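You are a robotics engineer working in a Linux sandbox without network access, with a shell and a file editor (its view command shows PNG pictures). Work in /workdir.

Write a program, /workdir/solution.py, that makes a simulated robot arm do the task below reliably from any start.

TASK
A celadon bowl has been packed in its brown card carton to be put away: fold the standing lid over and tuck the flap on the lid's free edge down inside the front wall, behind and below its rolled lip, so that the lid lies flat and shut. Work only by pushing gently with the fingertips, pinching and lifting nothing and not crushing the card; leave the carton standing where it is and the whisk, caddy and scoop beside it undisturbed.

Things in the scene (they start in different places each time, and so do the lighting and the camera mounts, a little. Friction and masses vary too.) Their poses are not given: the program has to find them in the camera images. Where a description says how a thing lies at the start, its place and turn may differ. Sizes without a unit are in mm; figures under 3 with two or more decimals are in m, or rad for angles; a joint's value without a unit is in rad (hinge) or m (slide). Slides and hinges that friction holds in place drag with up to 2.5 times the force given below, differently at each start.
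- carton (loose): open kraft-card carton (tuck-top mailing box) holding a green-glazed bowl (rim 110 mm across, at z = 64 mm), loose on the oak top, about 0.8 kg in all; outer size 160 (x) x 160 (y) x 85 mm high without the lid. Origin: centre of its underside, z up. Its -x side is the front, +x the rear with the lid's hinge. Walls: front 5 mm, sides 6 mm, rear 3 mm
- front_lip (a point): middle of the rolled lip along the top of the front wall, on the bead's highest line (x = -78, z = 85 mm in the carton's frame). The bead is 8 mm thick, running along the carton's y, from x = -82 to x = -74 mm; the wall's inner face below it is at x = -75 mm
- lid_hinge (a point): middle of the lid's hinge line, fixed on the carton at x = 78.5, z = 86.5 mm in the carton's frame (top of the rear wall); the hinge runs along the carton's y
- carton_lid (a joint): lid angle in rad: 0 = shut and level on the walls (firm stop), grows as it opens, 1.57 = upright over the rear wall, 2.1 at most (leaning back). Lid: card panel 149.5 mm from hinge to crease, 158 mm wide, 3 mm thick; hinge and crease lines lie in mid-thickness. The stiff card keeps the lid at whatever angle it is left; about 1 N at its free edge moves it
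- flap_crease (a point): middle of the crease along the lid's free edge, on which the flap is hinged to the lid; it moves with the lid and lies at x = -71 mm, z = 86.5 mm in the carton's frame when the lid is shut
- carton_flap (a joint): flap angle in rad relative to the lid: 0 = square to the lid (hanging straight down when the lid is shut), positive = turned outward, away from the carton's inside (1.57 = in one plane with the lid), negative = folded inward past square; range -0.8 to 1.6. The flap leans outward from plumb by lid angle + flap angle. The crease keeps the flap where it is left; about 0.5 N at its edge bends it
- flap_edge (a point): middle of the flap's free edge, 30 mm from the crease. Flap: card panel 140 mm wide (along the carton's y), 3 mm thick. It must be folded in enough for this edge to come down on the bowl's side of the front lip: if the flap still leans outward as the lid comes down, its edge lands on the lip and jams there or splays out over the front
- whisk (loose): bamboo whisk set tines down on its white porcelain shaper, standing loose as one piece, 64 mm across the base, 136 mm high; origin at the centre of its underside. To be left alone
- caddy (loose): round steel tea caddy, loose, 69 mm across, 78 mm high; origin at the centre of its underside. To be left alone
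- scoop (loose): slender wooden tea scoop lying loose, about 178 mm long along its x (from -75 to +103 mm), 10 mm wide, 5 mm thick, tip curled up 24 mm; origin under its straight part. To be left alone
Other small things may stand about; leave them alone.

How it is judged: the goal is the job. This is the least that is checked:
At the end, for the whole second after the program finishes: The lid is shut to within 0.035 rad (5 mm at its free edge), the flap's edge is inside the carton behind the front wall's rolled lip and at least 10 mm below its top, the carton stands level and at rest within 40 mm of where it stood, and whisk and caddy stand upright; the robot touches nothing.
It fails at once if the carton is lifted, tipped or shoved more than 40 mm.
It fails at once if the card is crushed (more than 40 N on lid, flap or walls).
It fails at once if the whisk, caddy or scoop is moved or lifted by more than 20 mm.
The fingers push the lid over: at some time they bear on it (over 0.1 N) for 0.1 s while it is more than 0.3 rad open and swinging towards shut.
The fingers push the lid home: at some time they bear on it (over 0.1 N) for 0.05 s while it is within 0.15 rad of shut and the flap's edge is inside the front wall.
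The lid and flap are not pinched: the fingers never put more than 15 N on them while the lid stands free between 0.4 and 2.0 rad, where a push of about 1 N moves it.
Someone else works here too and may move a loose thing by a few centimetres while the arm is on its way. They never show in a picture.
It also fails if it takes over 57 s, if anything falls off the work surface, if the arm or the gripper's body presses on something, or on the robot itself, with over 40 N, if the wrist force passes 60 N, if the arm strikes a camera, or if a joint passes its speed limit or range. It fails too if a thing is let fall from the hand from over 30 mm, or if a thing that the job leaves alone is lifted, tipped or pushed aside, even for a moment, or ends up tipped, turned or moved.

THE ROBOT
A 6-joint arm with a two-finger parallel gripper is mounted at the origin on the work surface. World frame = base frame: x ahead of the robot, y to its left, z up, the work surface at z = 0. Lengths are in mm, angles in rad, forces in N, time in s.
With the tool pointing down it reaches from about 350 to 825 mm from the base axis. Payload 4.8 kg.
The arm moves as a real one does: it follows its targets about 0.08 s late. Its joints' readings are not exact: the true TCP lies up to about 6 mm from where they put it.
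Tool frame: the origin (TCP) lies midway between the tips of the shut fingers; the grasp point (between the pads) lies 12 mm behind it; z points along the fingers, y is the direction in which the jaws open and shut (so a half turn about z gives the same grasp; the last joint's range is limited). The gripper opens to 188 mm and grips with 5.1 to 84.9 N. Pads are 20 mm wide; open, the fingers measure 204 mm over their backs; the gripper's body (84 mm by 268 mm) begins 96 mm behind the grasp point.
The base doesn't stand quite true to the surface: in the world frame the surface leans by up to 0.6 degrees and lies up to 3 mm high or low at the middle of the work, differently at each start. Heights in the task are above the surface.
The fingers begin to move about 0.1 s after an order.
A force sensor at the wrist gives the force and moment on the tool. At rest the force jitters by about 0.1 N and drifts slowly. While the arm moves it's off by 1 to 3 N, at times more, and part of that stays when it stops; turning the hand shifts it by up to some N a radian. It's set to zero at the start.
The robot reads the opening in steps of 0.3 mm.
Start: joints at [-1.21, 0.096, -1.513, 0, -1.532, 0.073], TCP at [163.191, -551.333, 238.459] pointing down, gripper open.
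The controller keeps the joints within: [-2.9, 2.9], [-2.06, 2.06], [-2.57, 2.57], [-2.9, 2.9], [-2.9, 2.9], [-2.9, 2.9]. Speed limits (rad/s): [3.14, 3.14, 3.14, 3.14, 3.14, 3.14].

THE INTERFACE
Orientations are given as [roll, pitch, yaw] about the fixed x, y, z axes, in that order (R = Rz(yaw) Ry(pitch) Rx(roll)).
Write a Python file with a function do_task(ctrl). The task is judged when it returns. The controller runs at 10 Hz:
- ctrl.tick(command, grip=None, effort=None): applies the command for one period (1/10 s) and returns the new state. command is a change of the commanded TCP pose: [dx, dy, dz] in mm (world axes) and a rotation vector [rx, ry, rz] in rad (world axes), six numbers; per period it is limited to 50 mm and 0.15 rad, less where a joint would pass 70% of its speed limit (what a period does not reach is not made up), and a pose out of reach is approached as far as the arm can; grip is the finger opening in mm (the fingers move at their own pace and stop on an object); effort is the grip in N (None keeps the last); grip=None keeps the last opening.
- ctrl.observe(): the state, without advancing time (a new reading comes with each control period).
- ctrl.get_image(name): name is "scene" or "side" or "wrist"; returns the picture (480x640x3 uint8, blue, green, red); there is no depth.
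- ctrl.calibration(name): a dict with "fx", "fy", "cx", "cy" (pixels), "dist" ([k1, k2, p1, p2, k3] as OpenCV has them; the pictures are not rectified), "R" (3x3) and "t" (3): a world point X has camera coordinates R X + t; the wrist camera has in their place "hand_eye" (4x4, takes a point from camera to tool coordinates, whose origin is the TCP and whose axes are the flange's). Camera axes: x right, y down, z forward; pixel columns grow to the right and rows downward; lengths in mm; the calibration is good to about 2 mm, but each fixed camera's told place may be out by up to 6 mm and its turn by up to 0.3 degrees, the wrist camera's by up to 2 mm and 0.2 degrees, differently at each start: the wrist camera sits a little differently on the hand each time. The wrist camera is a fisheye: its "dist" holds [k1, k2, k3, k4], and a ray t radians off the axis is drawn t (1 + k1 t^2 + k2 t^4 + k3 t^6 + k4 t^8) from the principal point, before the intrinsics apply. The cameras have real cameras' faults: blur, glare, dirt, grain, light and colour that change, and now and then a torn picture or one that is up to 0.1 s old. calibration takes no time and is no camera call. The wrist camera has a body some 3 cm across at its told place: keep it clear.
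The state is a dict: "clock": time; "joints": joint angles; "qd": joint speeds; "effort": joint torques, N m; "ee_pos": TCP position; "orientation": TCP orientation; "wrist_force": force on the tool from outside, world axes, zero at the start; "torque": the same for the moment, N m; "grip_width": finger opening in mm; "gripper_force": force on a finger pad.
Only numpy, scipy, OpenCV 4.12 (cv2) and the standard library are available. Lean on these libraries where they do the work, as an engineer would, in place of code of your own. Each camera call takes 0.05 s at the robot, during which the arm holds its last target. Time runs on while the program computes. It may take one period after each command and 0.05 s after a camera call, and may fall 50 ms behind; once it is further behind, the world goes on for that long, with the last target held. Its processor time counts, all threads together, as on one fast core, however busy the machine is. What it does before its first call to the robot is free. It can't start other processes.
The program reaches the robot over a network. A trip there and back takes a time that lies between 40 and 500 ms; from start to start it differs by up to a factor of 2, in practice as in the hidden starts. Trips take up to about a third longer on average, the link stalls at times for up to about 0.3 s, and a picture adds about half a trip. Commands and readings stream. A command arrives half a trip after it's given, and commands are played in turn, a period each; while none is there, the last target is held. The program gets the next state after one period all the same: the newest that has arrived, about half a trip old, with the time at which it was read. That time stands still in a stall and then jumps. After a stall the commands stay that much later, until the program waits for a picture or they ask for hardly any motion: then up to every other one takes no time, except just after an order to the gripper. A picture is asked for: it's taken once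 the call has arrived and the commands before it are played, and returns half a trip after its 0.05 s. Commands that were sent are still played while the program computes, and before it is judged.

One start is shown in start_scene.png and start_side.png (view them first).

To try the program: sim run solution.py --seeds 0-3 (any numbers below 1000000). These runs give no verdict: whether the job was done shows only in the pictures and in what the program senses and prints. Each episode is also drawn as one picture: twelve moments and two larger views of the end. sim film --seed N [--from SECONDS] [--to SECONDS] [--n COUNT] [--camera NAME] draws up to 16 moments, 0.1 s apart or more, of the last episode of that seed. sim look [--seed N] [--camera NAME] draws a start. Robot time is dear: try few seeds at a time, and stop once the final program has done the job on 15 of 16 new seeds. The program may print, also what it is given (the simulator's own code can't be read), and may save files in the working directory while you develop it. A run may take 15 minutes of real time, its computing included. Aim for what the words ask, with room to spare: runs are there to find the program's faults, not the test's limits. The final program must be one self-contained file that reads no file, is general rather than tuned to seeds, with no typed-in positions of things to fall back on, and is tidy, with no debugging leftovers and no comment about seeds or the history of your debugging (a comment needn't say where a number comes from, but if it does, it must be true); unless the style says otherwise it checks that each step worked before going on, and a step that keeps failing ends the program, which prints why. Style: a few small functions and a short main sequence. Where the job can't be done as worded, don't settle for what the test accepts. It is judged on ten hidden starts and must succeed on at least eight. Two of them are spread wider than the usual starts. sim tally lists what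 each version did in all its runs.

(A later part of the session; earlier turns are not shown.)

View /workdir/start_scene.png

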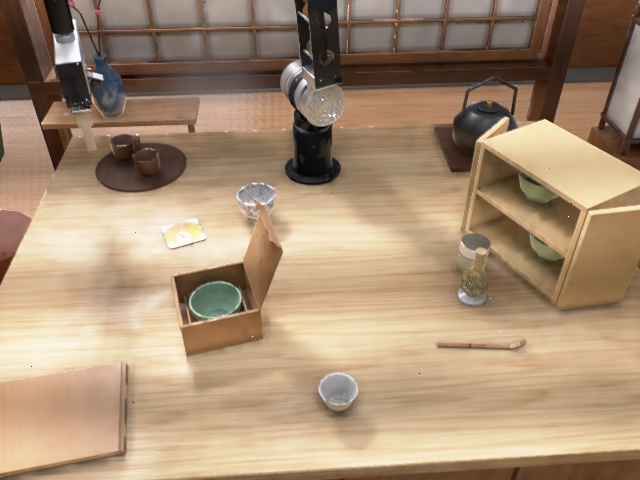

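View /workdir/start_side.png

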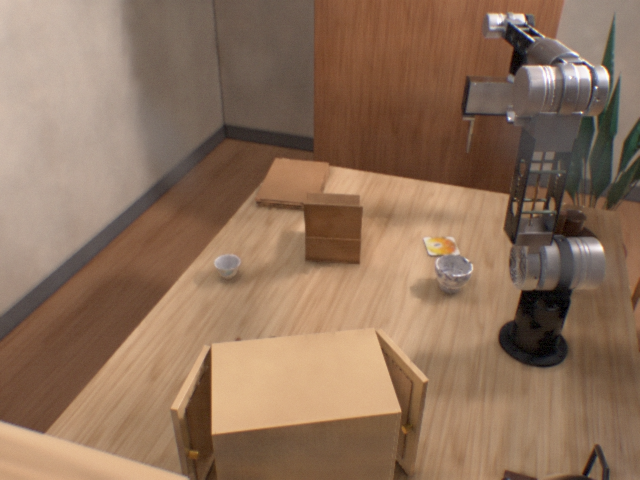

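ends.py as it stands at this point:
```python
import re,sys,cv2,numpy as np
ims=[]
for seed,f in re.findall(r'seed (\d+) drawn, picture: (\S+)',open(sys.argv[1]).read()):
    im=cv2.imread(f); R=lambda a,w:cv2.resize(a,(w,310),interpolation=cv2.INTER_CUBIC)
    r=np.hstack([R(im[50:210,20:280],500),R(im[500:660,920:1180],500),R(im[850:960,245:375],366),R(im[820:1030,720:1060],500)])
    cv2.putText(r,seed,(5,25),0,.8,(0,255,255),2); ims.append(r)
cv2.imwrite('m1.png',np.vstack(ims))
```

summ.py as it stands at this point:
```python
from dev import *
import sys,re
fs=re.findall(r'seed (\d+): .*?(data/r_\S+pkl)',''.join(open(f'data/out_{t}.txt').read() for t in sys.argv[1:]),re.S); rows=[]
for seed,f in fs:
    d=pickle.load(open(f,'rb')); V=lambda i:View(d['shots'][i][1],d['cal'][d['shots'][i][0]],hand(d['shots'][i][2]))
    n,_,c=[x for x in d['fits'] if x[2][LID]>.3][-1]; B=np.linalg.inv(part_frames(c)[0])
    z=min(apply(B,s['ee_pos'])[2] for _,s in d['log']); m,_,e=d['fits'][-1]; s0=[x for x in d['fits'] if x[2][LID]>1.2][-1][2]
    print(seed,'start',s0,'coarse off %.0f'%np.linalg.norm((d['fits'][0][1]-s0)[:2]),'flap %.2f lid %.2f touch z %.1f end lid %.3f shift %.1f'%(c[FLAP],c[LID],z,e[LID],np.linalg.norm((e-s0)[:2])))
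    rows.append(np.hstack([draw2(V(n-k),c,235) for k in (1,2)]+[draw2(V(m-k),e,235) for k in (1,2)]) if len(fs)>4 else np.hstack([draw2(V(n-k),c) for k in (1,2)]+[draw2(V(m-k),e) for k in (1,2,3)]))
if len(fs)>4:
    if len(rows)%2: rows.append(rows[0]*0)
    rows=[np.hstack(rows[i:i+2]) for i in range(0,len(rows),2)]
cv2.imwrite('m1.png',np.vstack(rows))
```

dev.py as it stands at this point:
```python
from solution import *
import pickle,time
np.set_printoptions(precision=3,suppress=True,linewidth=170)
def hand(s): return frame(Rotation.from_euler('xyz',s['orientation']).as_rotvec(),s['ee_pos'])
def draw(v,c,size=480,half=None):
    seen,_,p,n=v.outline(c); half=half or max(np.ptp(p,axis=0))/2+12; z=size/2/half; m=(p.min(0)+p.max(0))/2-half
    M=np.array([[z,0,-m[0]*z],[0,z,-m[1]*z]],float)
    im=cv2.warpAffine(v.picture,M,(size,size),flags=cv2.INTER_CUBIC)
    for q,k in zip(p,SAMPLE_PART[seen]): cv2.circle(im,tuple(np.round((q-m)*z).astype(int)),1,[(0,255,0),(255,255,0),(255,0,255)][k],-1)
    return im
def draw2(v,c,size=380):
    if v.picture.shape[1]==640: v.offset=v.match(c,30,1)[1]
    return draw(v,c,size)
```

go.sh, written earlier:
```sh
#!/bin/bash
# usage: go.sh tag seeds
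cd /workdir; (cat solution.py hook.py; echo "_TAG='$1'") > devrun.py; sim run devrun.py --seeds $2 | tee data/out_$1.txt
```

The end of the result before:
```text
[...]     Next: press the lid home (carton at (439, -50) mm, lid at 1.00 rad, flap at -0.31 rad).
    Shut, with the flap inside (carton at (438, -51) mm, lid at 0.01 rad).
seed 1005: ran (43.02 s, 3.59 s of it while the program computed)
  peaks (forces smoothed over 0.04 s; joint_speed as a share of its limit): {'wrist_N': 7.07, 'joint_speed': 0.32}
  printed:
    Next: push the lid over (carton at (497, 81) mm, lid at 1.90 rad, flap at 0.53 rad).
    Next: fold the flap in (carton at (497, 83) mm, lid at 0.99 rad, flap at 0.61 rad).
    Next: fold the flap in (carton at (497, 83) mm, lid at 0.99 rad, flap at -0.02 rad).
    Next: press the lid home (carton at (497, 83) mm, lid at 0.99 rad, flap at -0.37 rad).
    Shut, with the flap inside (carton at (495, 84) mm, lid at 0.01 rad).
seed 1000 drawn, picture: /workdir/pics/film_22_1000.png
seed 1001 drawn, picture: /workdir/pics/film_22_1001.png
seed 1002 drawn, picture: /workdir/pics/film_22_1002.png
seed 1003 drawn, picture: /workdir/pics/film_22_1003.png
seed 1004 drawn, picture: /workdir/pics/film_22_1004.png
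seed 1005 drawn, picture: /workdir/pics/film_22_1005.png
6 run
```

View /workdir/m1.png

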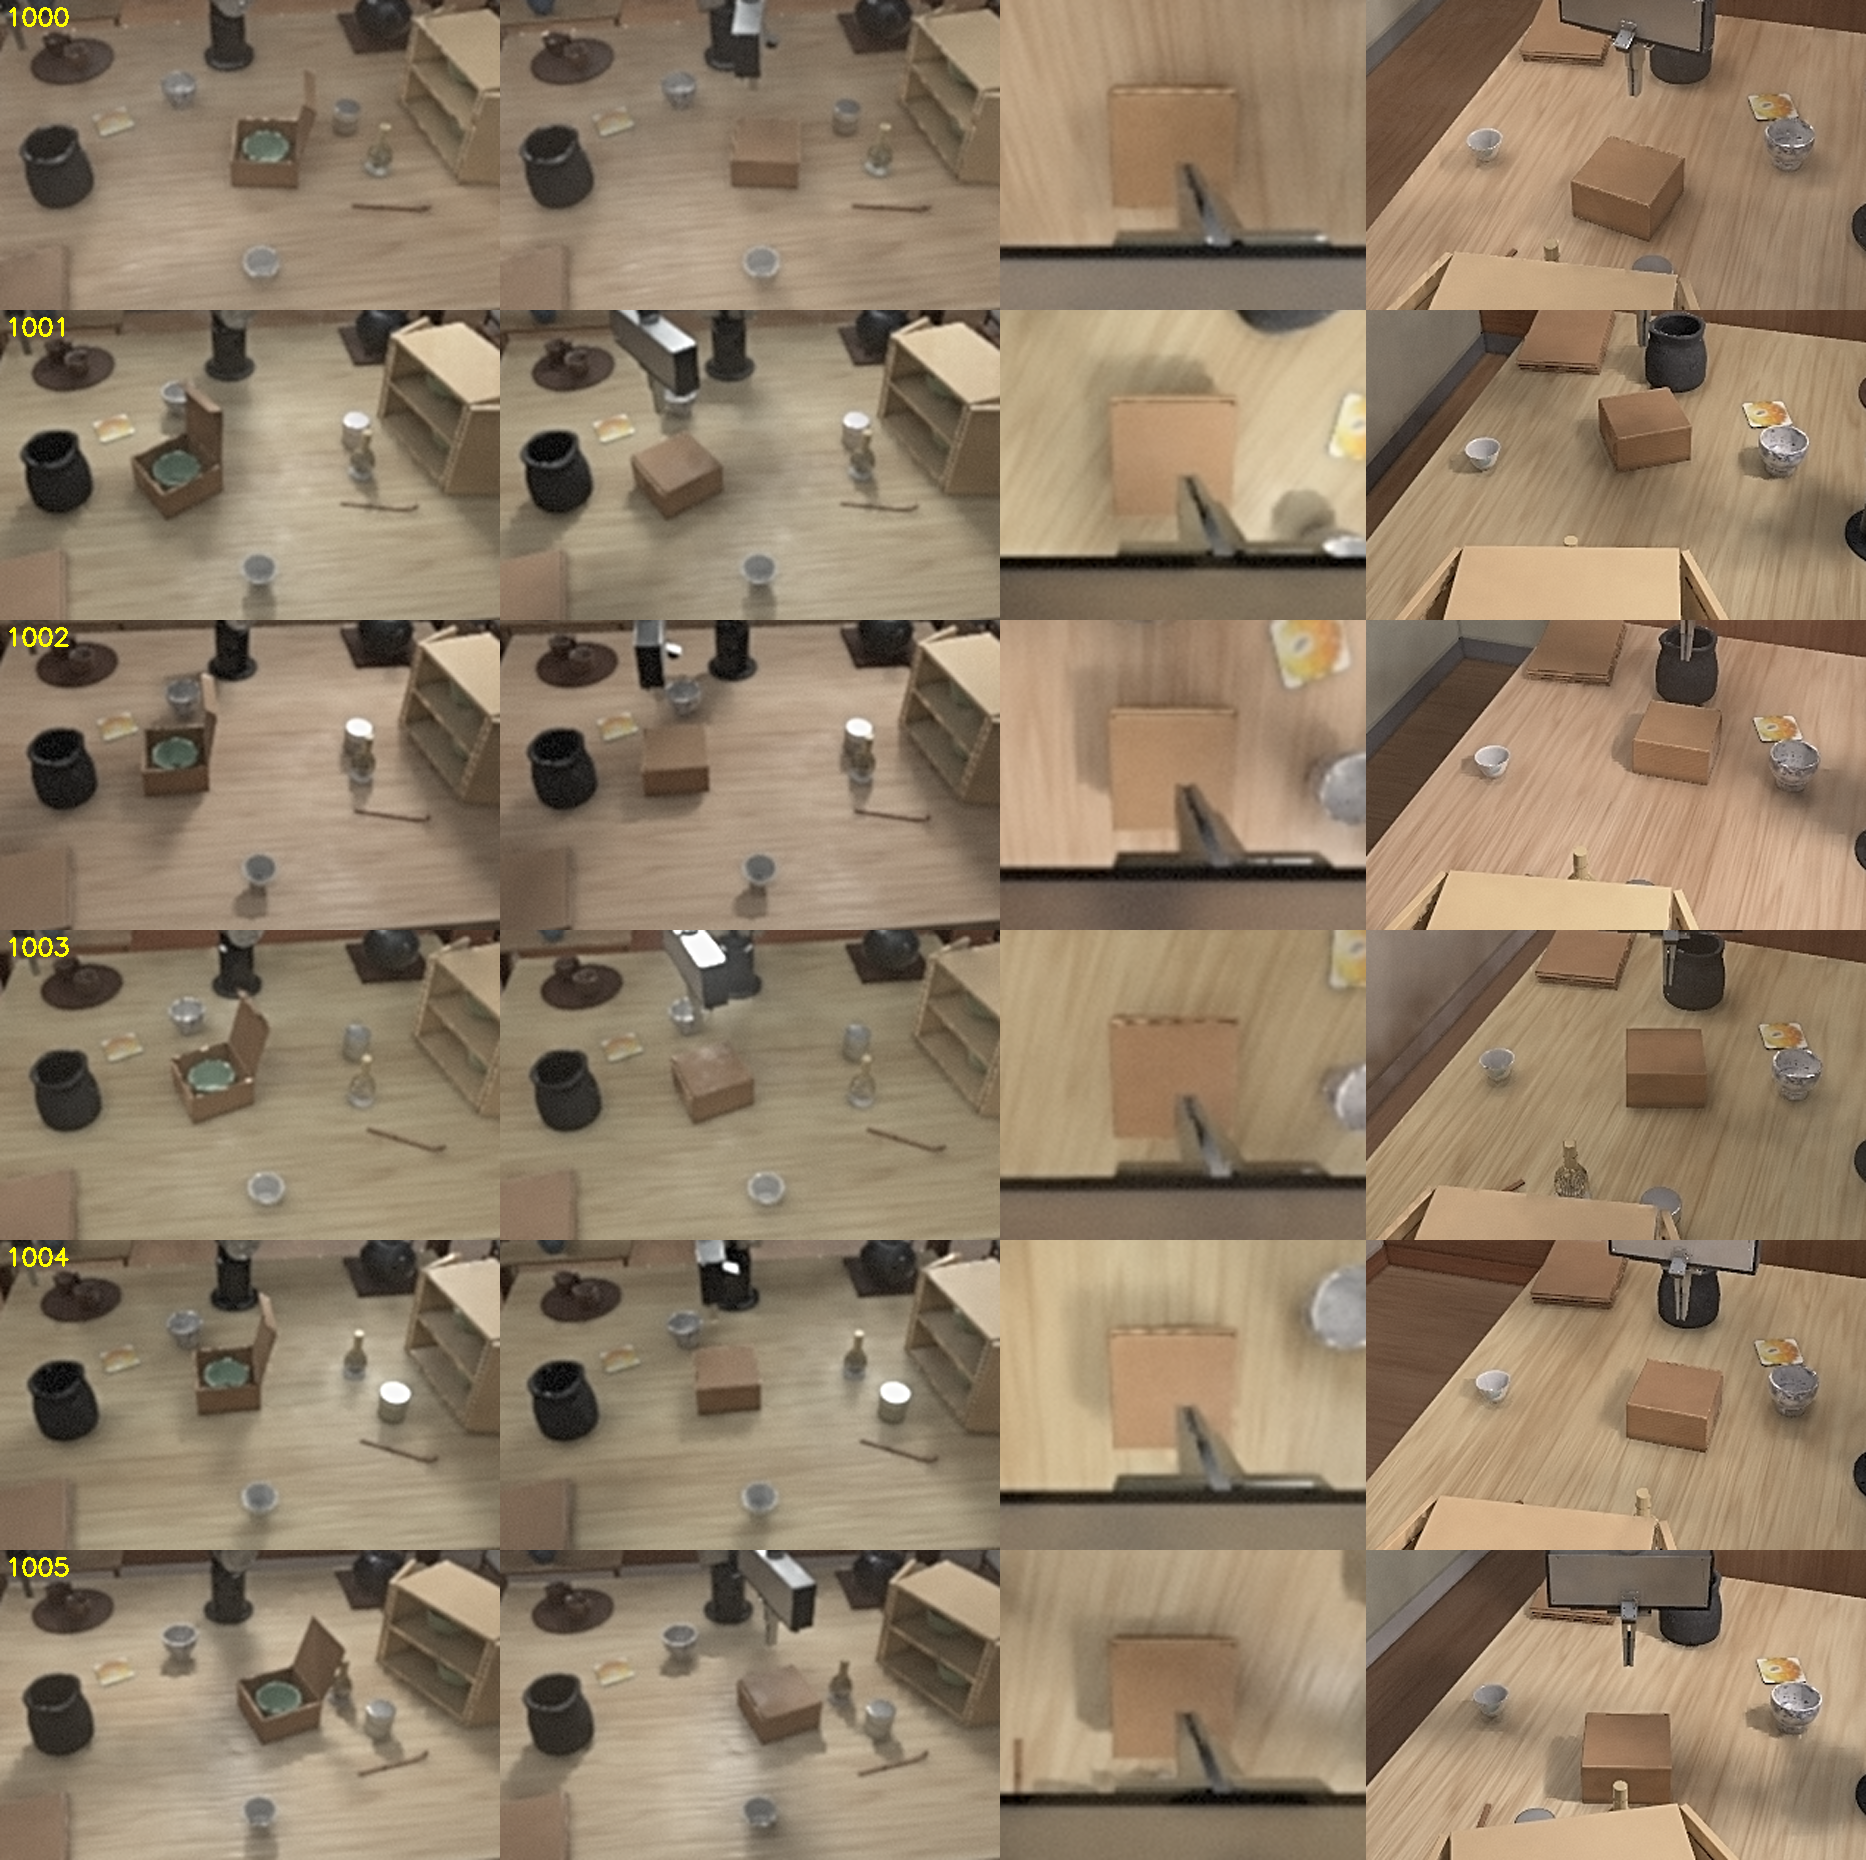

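```bash
cd /workdir; md5sum solution.py; python3 -c "
import cv2,numpy as np
o=[]
for s,c in ((1000,(898,947)),(1002,(931,903)),(1004,(929,932))):
    o.append(cv2.resize(cv2.getRectSubPix(cv2.imread(f'pics/film_22_{s}.png'),(100,90),c),None,fx=6,fy=6,interpolation=cv2.INTER_CUBIC))
cv2.imwrite('m2.png',np.hstack(o))"; sim run solution.py --seeds 1006-1010 | tee data/final2.txt; python3 ends.py data/final2.txt
```

View /workdir/m2.png

View /workdir/m1.png

```text
4a3b9424279b2c46dd5840e9ca4312c6  solution.py
seed 1006: ran (36.78 s, 3.66 s of it while the program computed)
  peaks (forces smoothed over 0.04 s; joint_speed as a share of its limit): {'wrist_N': 10.13, 'joint_speed': 0.34}
  printed:
    Next: push the lid over (carton at (449, -159) mm, lid at 1.88 rad, flap at 0.38 rad).
    Next: fold the flap in (carton at (449, -157) mm, lid at 0.97 rad, flap at 0.37 rad).
    Next: press the lid home (carton at (449, -158) mm, lid at 0.96 rad, flap at -0.35 rad).
    Shut, with the flap inside (carton at (449, -155) mm, lid at 0.01 rad).
seed 1007: ran (35.96 s, 3.9 s of it while the program computed)
  peaks (forces smoothed over 0.04 s; joint_speed as a share of its limit): {'wrist_N': 8.56, 'joint_speed': 0.36}
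  printed:
    Next: push the lid over (carton at (424, -118) mm, lid at 1.81 rad, flap at 0.61 rad).
    Next: fold the flap in (carton at (424, -117) mm, lid at 0.98 rad, flap at 0.57 rad).
    Next: press the lid home (carton at (424, -117) mm, lid at 1.00 rad, flap at -0.20 rad).
    Shut, with the flap inside (carton at (424, -115) mm, lid at 0.04 rad).
seed 1008: ran (37.63 s, 3.86 s of it while the program computed)
  peaks (forces smoothed over 0.04 s; joint_speed as a share of its limit): {'wrist_N': 7.31, 'joint_speed': 0.26}
  printed:
    Next: push the lid over (carton at (621, -120) mm, lid at 1.95 rad, flap at 0.57 rad).
    Next: fold the flap in (carton at (620, -119) mm, lid at 0.99 rad, flap at 0.51 rad).
    Next: press the lid home (carton at (620, -119) mm, lid at 0.98 rad, flap at -0.28 rad).
    Shut, with the flap inside (carton at (622, -120) mm, lid at -0.00 rad).
seed 1009: ran (36.57 s, 3.4 s of it while the program computed)
  peaks (forces smoothed over 0.04 s; joint_speed as a share of its limit): {'wrist_N': 8.81, 'joint_speed': 0.32}
  printed:
    Next: push the lid over (carton at (536, -90) mm, lid at 1.89 rad, flap at 0.59 rad).
    Next: fold the flap in (carton at (536, -89) mm, lid at 0.99 rad, flap at 0.52 rad).
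    Next: press the lid home (carton at (536, -89) mm, lid at 0.98 rad, flap at -0.38 rad).
    Shut, with the flap inside (carton at (534, -87) mm, lid at 0.01 rad).
seed 1010: ran (37.07 s, 3.68 s of it while the program computed)
  peaks (forces smoothed over 0.04 s; joint_speed as a share of its limit): {'wrist_N': 8.09, 'joint_speed': 0.29}
  printed:
    Next: push the lid over (carton at (582, -16) mm, lid at 1.91 rad, flap at 0.52 rad).
    Next: fold the flap in (carton at (581, -15) mm, lid at 0.98 rad, flap at 0.51 rad).
    Next: press the lid home (carton at (581, -15) mm, lid at 0.96 rad, flap at -0.34 rad).
    Shut, with the flap inside (carton at (580, -14) mm, lid at 0.02 rad).
seed 1006 drawn, picture: /workdir/pics/film_27_1006.png
seed 1007 drawn, picture: /workdir/pics/film_27_1007.png
seed 1008 drawn, picture: /workdir/pics/film_27_1008.png
seed 1009 drawn, picture: /workdir/pics/film_27_1009.png
seed 1010 drawn, picture: /workdir/pics/film_27_1010.png
5 run
```

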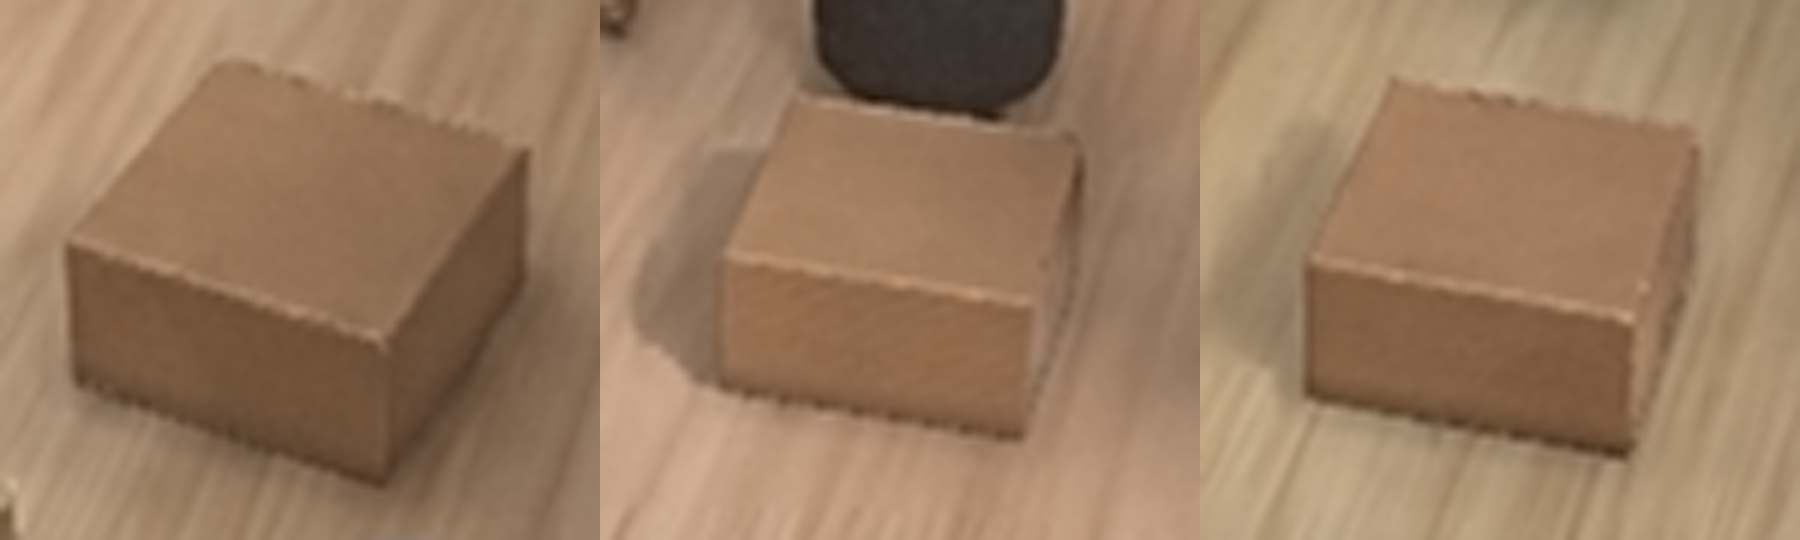

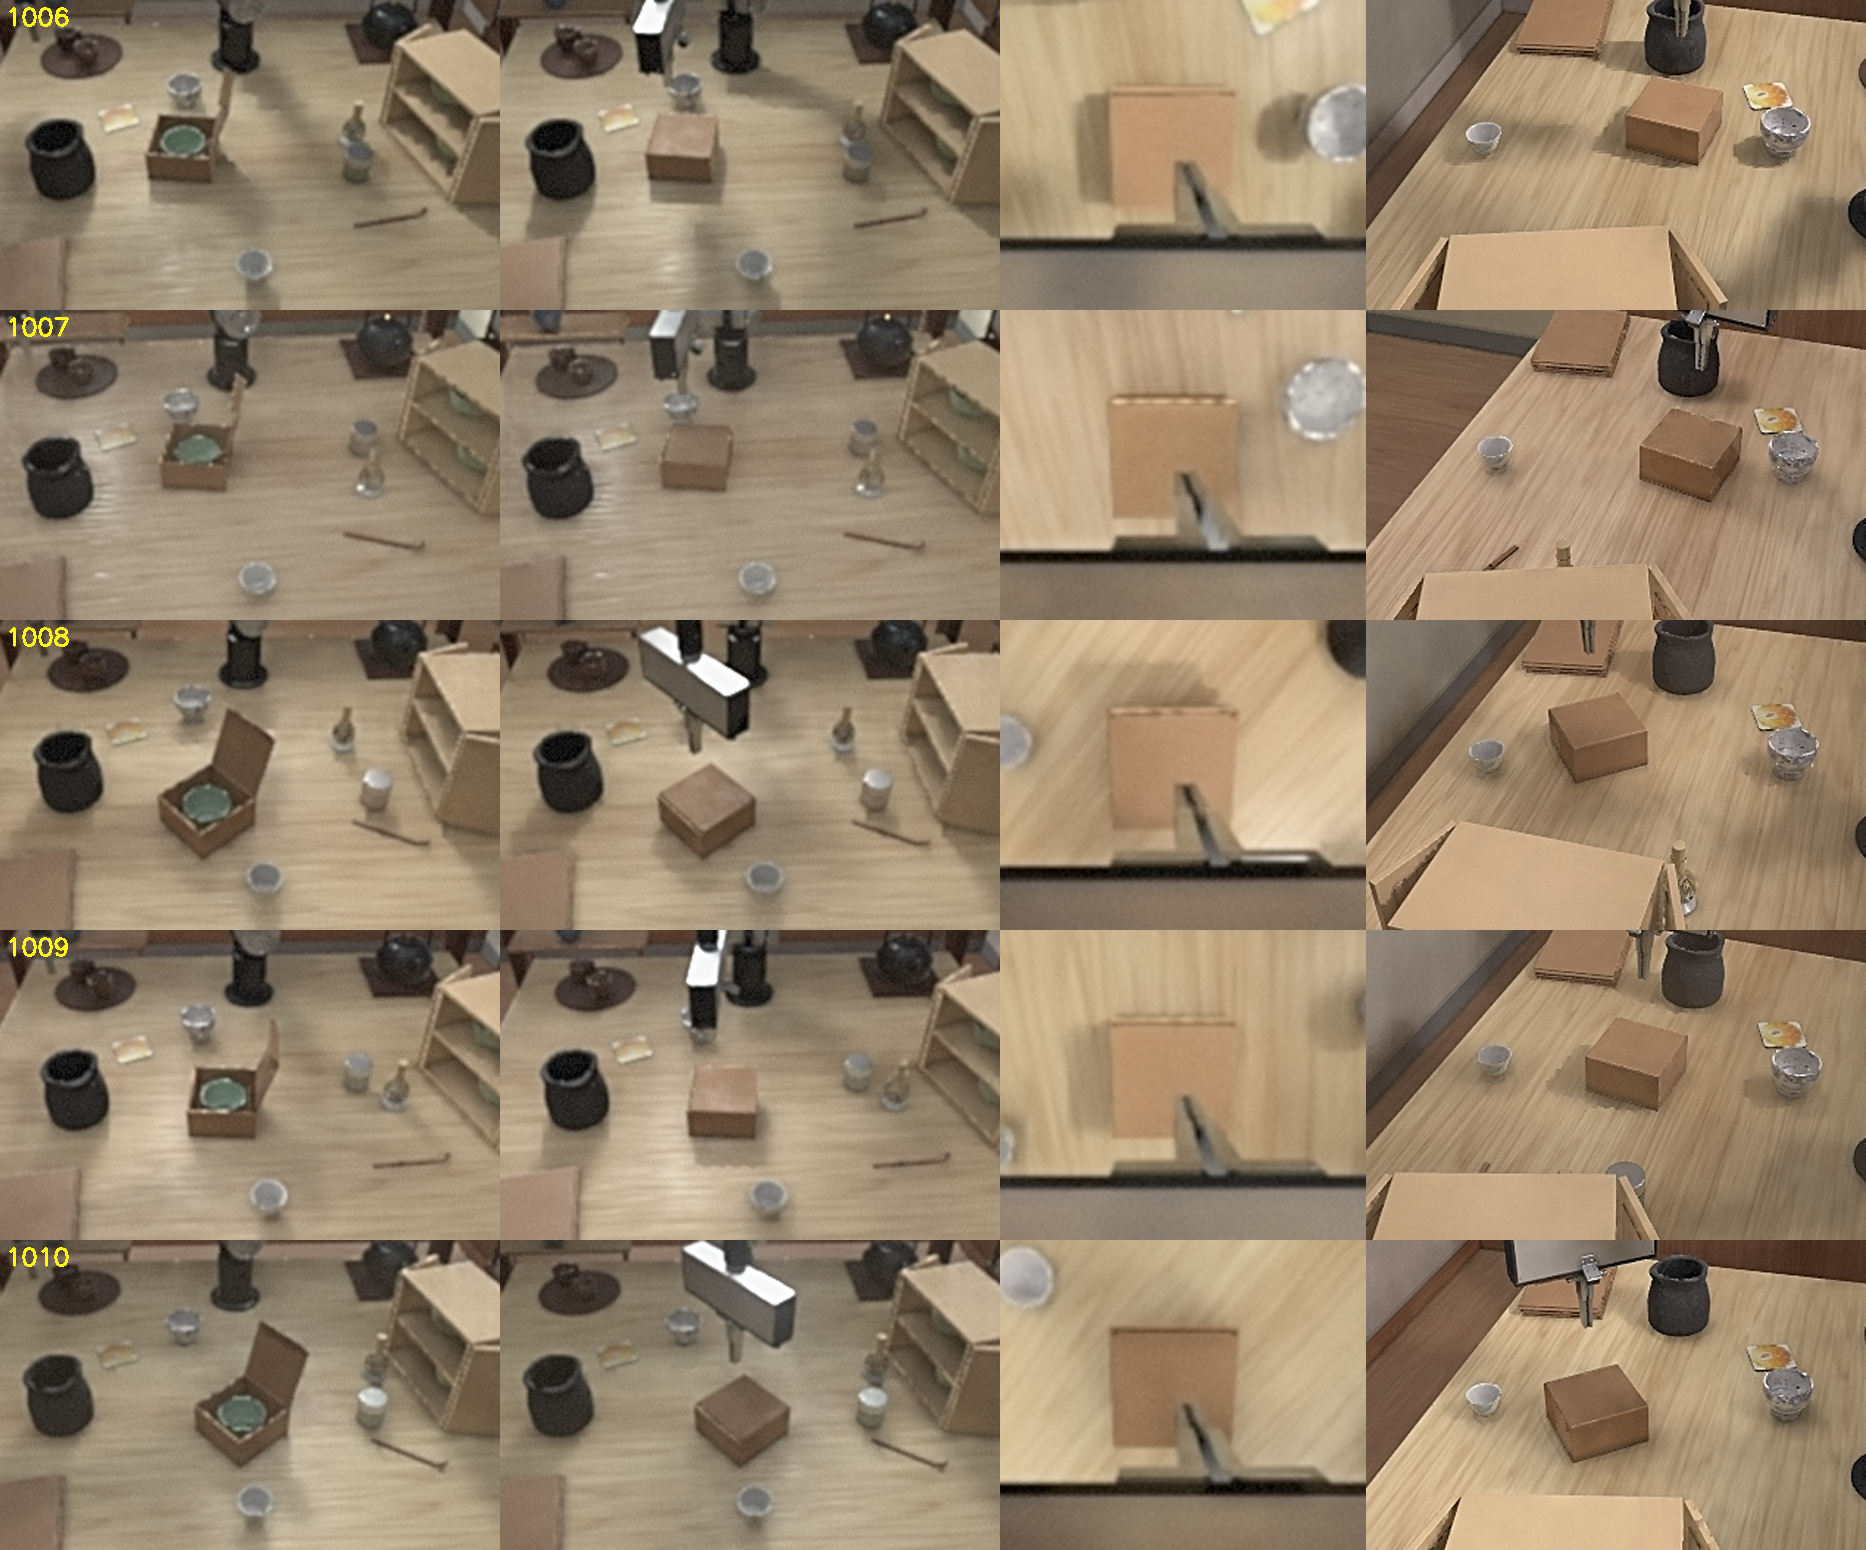

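```bash
cd /workdir; md5sum solution.py; ./go.sh d 1007 | tail -6; python3 summ.py d; python3 - <<'E'
import sys,glob; sys.path.insert(0,'/workdir')
from dev import *
d=pickle.load(open(glob.glob('data/r_d_*')[0],'rb')); z0=[x for x in d['fits'] if x[2][LID]>.3][-1][2][Z]
print([(round(float(s['ee_pos'][2]-z0),1),round(float(s['wrist_force'][2]),1)) for c,s in d['log'] if s['ee_pos'][2]-z0<94])
a=cv2.resize(cv2.getRectSubPix(cv2.imread('pics/film_27_1007.png'),(100,90),(940,917)),None,fx=6,fy=6,interpolation=cv2.INTER_CUBIC)
n,_,c=d['fits'][-1]; v=View(d['shots'][n-2][1],d['cal']['scene'],hand(d['shots'][n-2][2])); p=v.project((c[:3]+50*UP)[None])[0]
b=cv2.resize(cv2.getRectSubPix(v.picture,(120,108),tuple(map(float,p))),None,fx=5,fy=5,interpolation=cv2.INTER_CUBIC)
cv2.imwrite('m2.png',np.hstack([a,b]))
E
sim run solution.py --seeds 1011-1015 | tee data/final3.txt; python3 ends.py data/final3.txt; sim tally
```

View /workdir/m2.png

View /workdir/m1.png

```text
4a3b9424279b2c46dd5840e9ca4312c6  solution.py
    Next: press the lid home (carton at (424, -118) mm, lid at 0.99 rad, flap at -0.23 rad).
    fit t=34.6 [ 422.838 -118.767   -3.967    1.393    0.021    0.006] [0.591 0.6   0.641]
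    Shut, with the flap inside (carton at (423, -119) mm, lid at 0.02 rad).
    data/r_d_061489.pkl
seed 1007 drawn, picture: /workdir/pics/film_28_1007.png
1 run
1007 start [ 424.783 -117.369   -5.642    1.393    1.819    0.588] coarse off 7 flap -0.23 lid 0.99 touch z 91.2 end lid 0.021 shift 2.4
[(93.6, 1.6), (93.0, 1.2), (92.5, 1.5), (92.0, 1.4), (91.6, 1.5), (91.4, 3.8), (91.3, 6.0), (91.2, 8.1), (91.2, 8.3), (91.2, 8.2), (91.2, 8.5), (91.2, 7.7), (91.2, 7.6), (91.2, 7.6), (91.2, 6.0), (91.3, 4.4), (91.6, -0.1), (93.9, 0.2)]
seed 1011: ran (34.75 s, 3.14 s of it while the program computed)
  peaks (forces smoothed over 0.04 s; joint_speed as a share of its limit): {'wrist_N': 9.36, 'joint_speed': 0.36}
  printed:
    Next: push the lid over (carton at (519, -22) mm, lid at 1.66 rad, flap at 0.29 rad).
    Next: fold the flap in (carton at (519, -21) mm, lid at 1.01 rad, flap at 0.37 rad).
    Next: press the lid home (carton at (519, -21) mm, lid at 1.00 rad, flap at -0.34 rad).
    Shut, with the flap inside (carton at (519, -21) mm, lid at 0.01 rad).
seed 1012: ran (36.15 s, 3.45 s of it while the program computed)
  peaks (forces smoothed over 0.04 s; joint_speed as a share of its limit): {'wrist_N': 6.76, 'joint_speed': 0.26}
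  printed:
    Next: push the lid over (carton at (621, -54) mm, lid at 1.80 rad, flap at 0.39 rad).
    Next: fold the flap in (carton at (622, -53) mm, lid at 1.01 rad, flap at 0.47 rad).
    Next: press the lid home (carton at (621, -53) mm, lid at 1.00 rad, flap at -0.35 rad).
    Shut, with the flap inside (carton at (621, -54) mm, lid at 0.00 rad).
seed 1013: ran (37.16 s, 3.57 s of it while the program computed)
  peaks (forces smoothed over 0.04 s; joint_speed as a share of its limit): {'wrist_N': 7.82, 'joint_speed': 0.27}
  printed:
    Next: push the lid over (carton at (623, -130) mm, lid at 1.85 rad, flap at 0.30 rad).
    Next: fold the flap in (carton at (624, -129) mm, lid at 0.99 rad, flap at 0.26 rad).
    Next: press the lid home (carton at (624, -129) mm, lid at 0.98 rad, flap at -0.30 rad).
    Shut, with the flap inside (carton at (623, -130) mm, lid at -0.00 rad).
seed 1014: ran (36.38 s, 3.53 s of it while the program computed)
  peaks (forces smoothed over 0.04 s; joint_speed as a share of its limit): {'wrist_N': 7.72, 'joint_speed': 0.3}
  printed:
    Next: push the lid over (carton at (521, -32) mm, lid at 1.80 rad, flap at 0.25 rad).
    Next: fold the flap in (carton at (521, -31) mm, lid at 0.99 rad, flap at 0.11 rad).
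    Next: press the lid home (carton at (520, -32) mm, lid at 0.98 rad, flap at -0.34 rad).
    Shut, with the flap inside (carton at (520, -32) mm, lid at -0.01 rad).
seed 1015: ran (35.47 s, 3.11 s of it while the program computed)
  peaks (forces smoothed over 0.04 s; joint_speed as a share of its limit): {'wrist_N': 7.84, 'joint_speed': 0.33}
  printed:
    Next: push the lid over (carton at (598, -24) mm, lid at 1.63 rad, flap at 0.14 rad).
    Next: fold the flap in (carton at (598, -24) mm, lid at 1.00 rad, flap at 0.18 rad).
    Next: press the lid home (carton at (598, -24) mm, lid at 1.00 rad, flap at -0.26 rad).
    Shut, with the flap inside (carton at (598, -22) mm, lid at 0.01 rad).
seed 1011 drawn, picture: /workdir/pics/film_33_1011.png
seed 1012 drawn, picture: /workdir/pics/film_33_1012.png
seed 1013 drawn, picture: /workdir/pics/film_33_1013.png
seed 1014 drawn, picture: /workdir/pics/film_33_1014.png
seed 1015 drawn, picture: /workdir/pics/film_33_1015.png
5 run
version 1, probe0.py: 1 runs, on seeds 1; peak wrist force 0 N, highest fall 0 mm, largest shift of a thing to be left alone 0 mm
version 2, probe1.py: 3 runs, on seeds 0-2; peak wrist force 4 N, highest fall 0 mm, largest shift of a thing to be left alone 0 mm
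version 3, devrun.py: 1 runs, on seeds 1; peak wrist force 9 N, highest fall 0 mm, largest shift of a thing to be left alone 0 mm
version 4, devrun.py: 4 runs, on seeds 0,21,26,28; peak wrist force 10 N, highest fall 0 mm, largest shift of a thing to be left alone 0 mm
version 5, f1.py: 1 runs, on seeds 4; peak wrist force 7 N, highest fall 0 mm, largest shift of a thing to be left alone 0 mm
version 6, f2.py: 1 runs, on seeds 32; peak wrist force 32 N, highest fall 0 mm, largest shift of a thing to be left alone 0 mm
version 7, f3.py: 1 runs, on seeds 32; peak wrist force 11 N, highest fall 0 mm, largest shift of a thing to be left alone 13 mm
version 8, devrun.py: 3 runs, on seeds 5,9,27; peak wrist force 8 N, highest fall 0 mm, largest shift of a thing to be left alone 0 mm
version 9, f3.py: 1 runs, on seeds 32; peak wrist force 13 N, highest fall 0 mm, largest shift of a thing to be left alone 0 mm
version 10, solution.py as it stands: 16 runs, on seeds 1000-1015; peak wrist force 10 N, highest fall 0 mm, largest shift of a thing to be left alone 0 mm
version 11, devrun.py: 1 runs, on seeds 1007; peak wrist force 8 N, highest fall 0 mm, largest shift of a thing to be left alone 0 mm
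```

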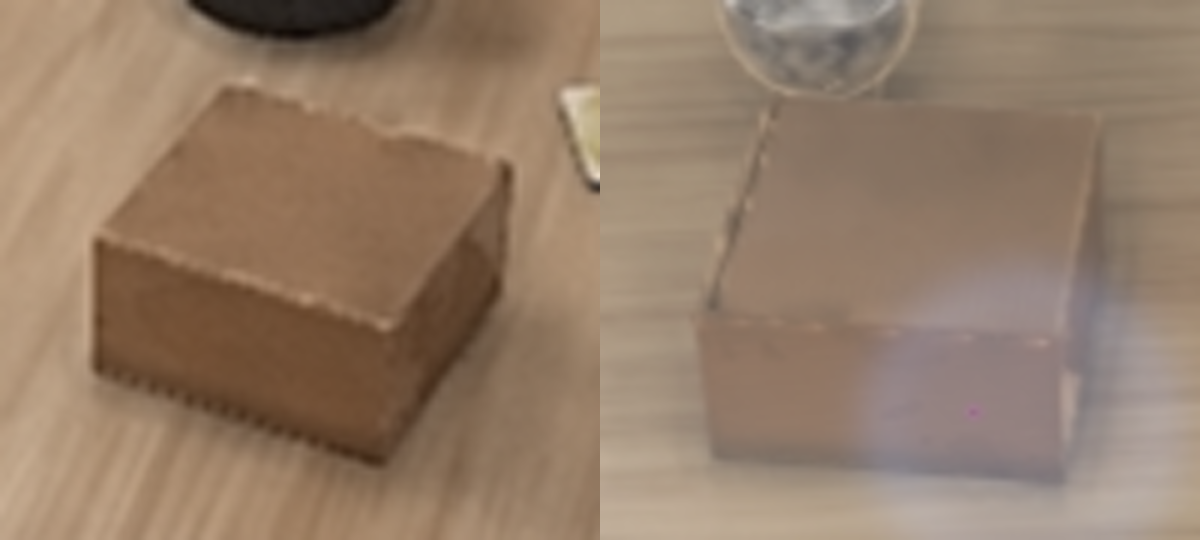

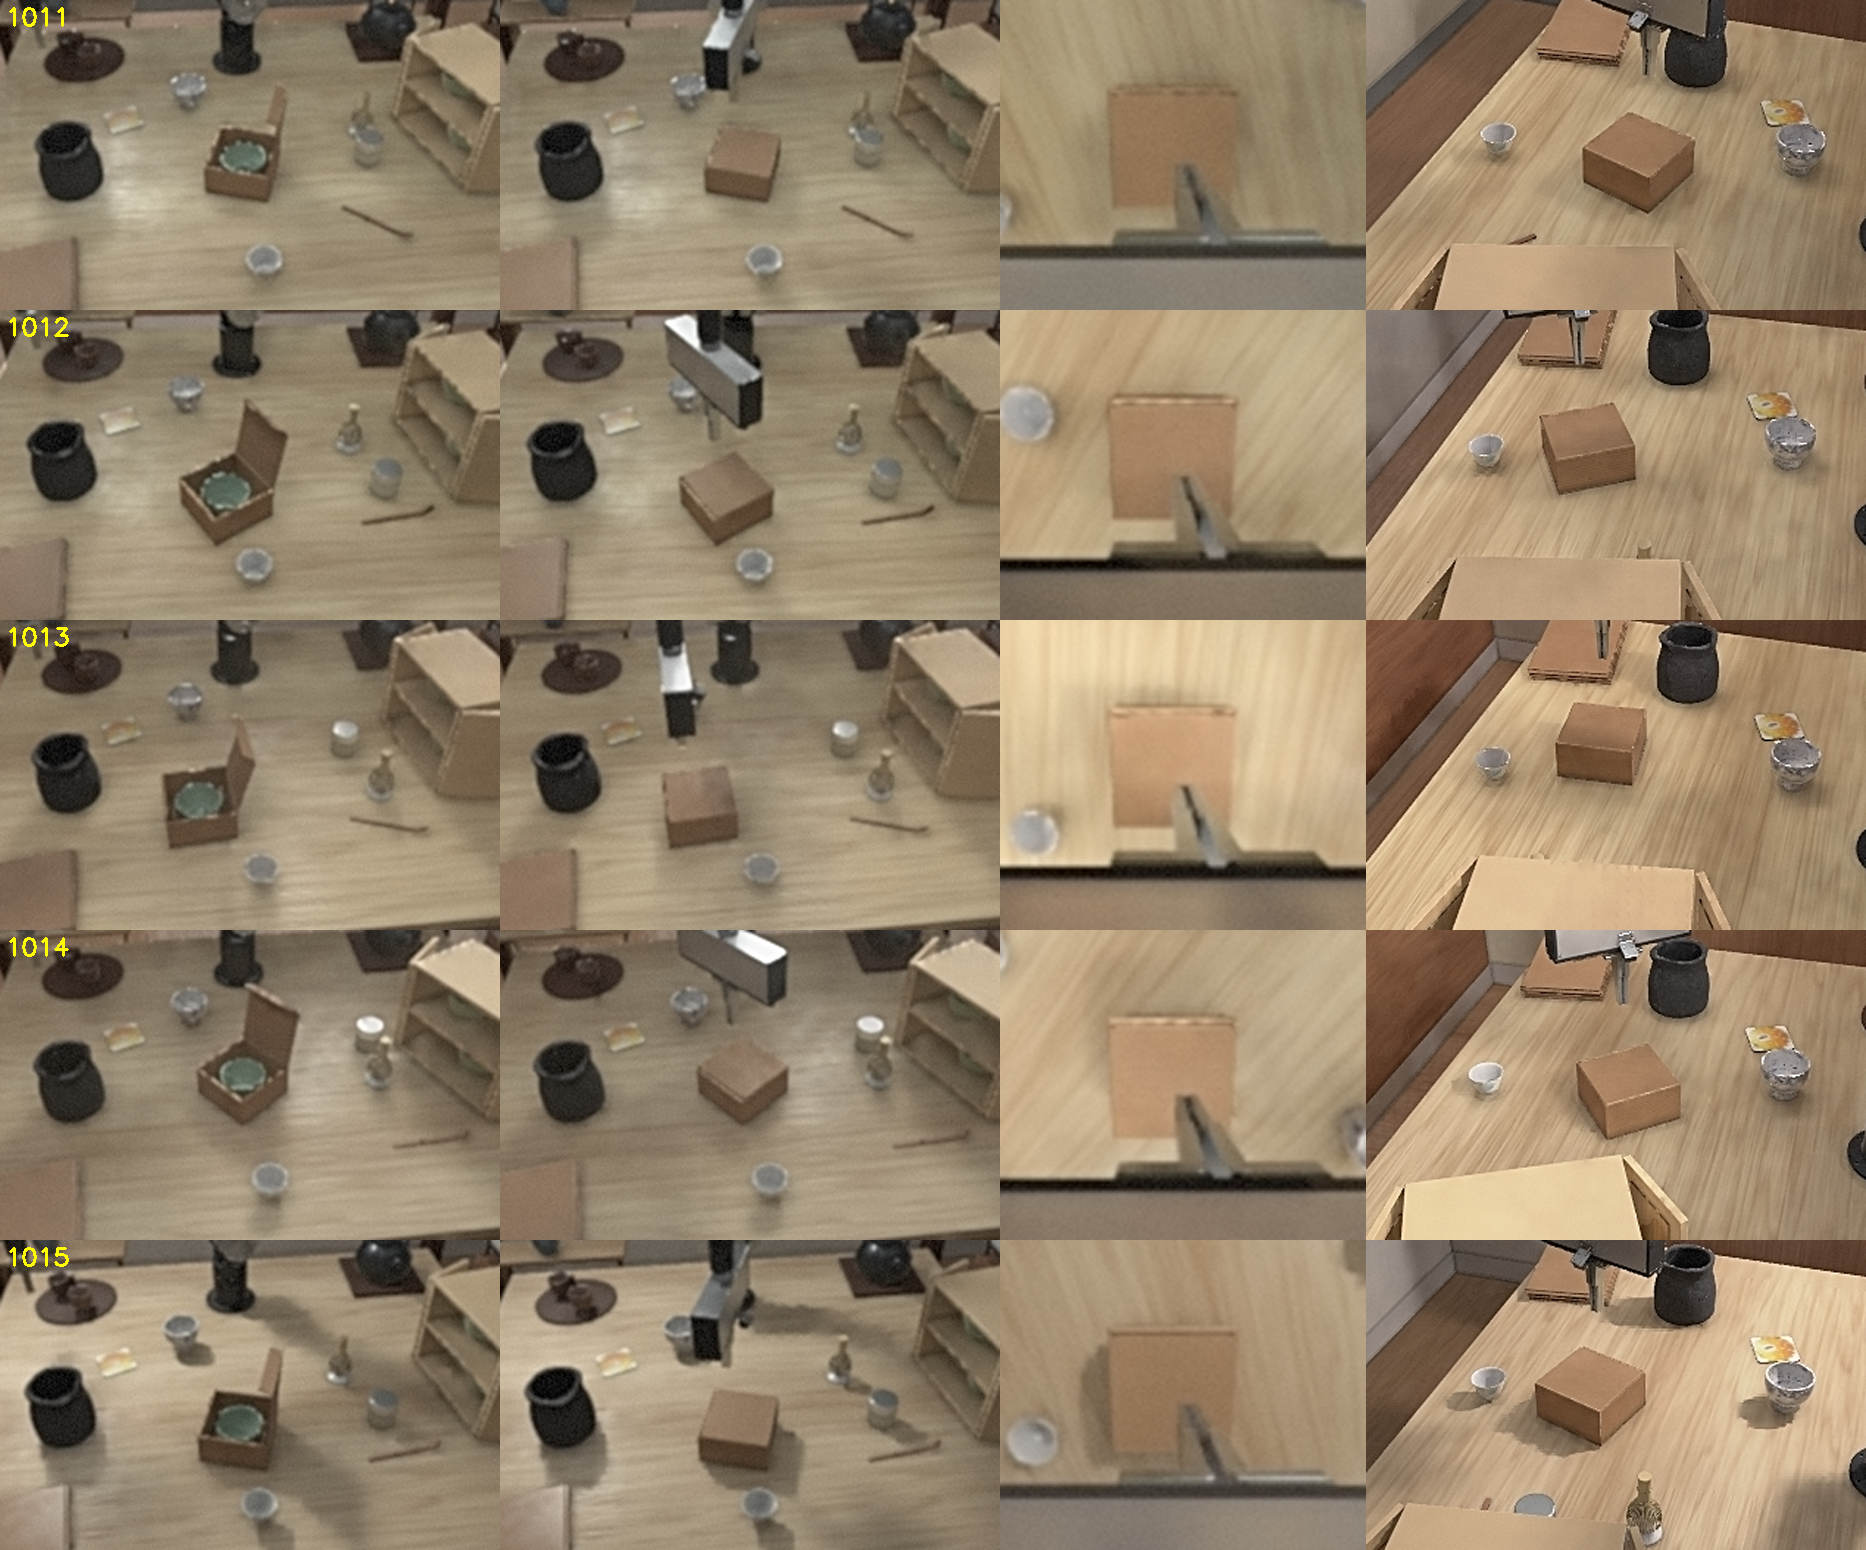

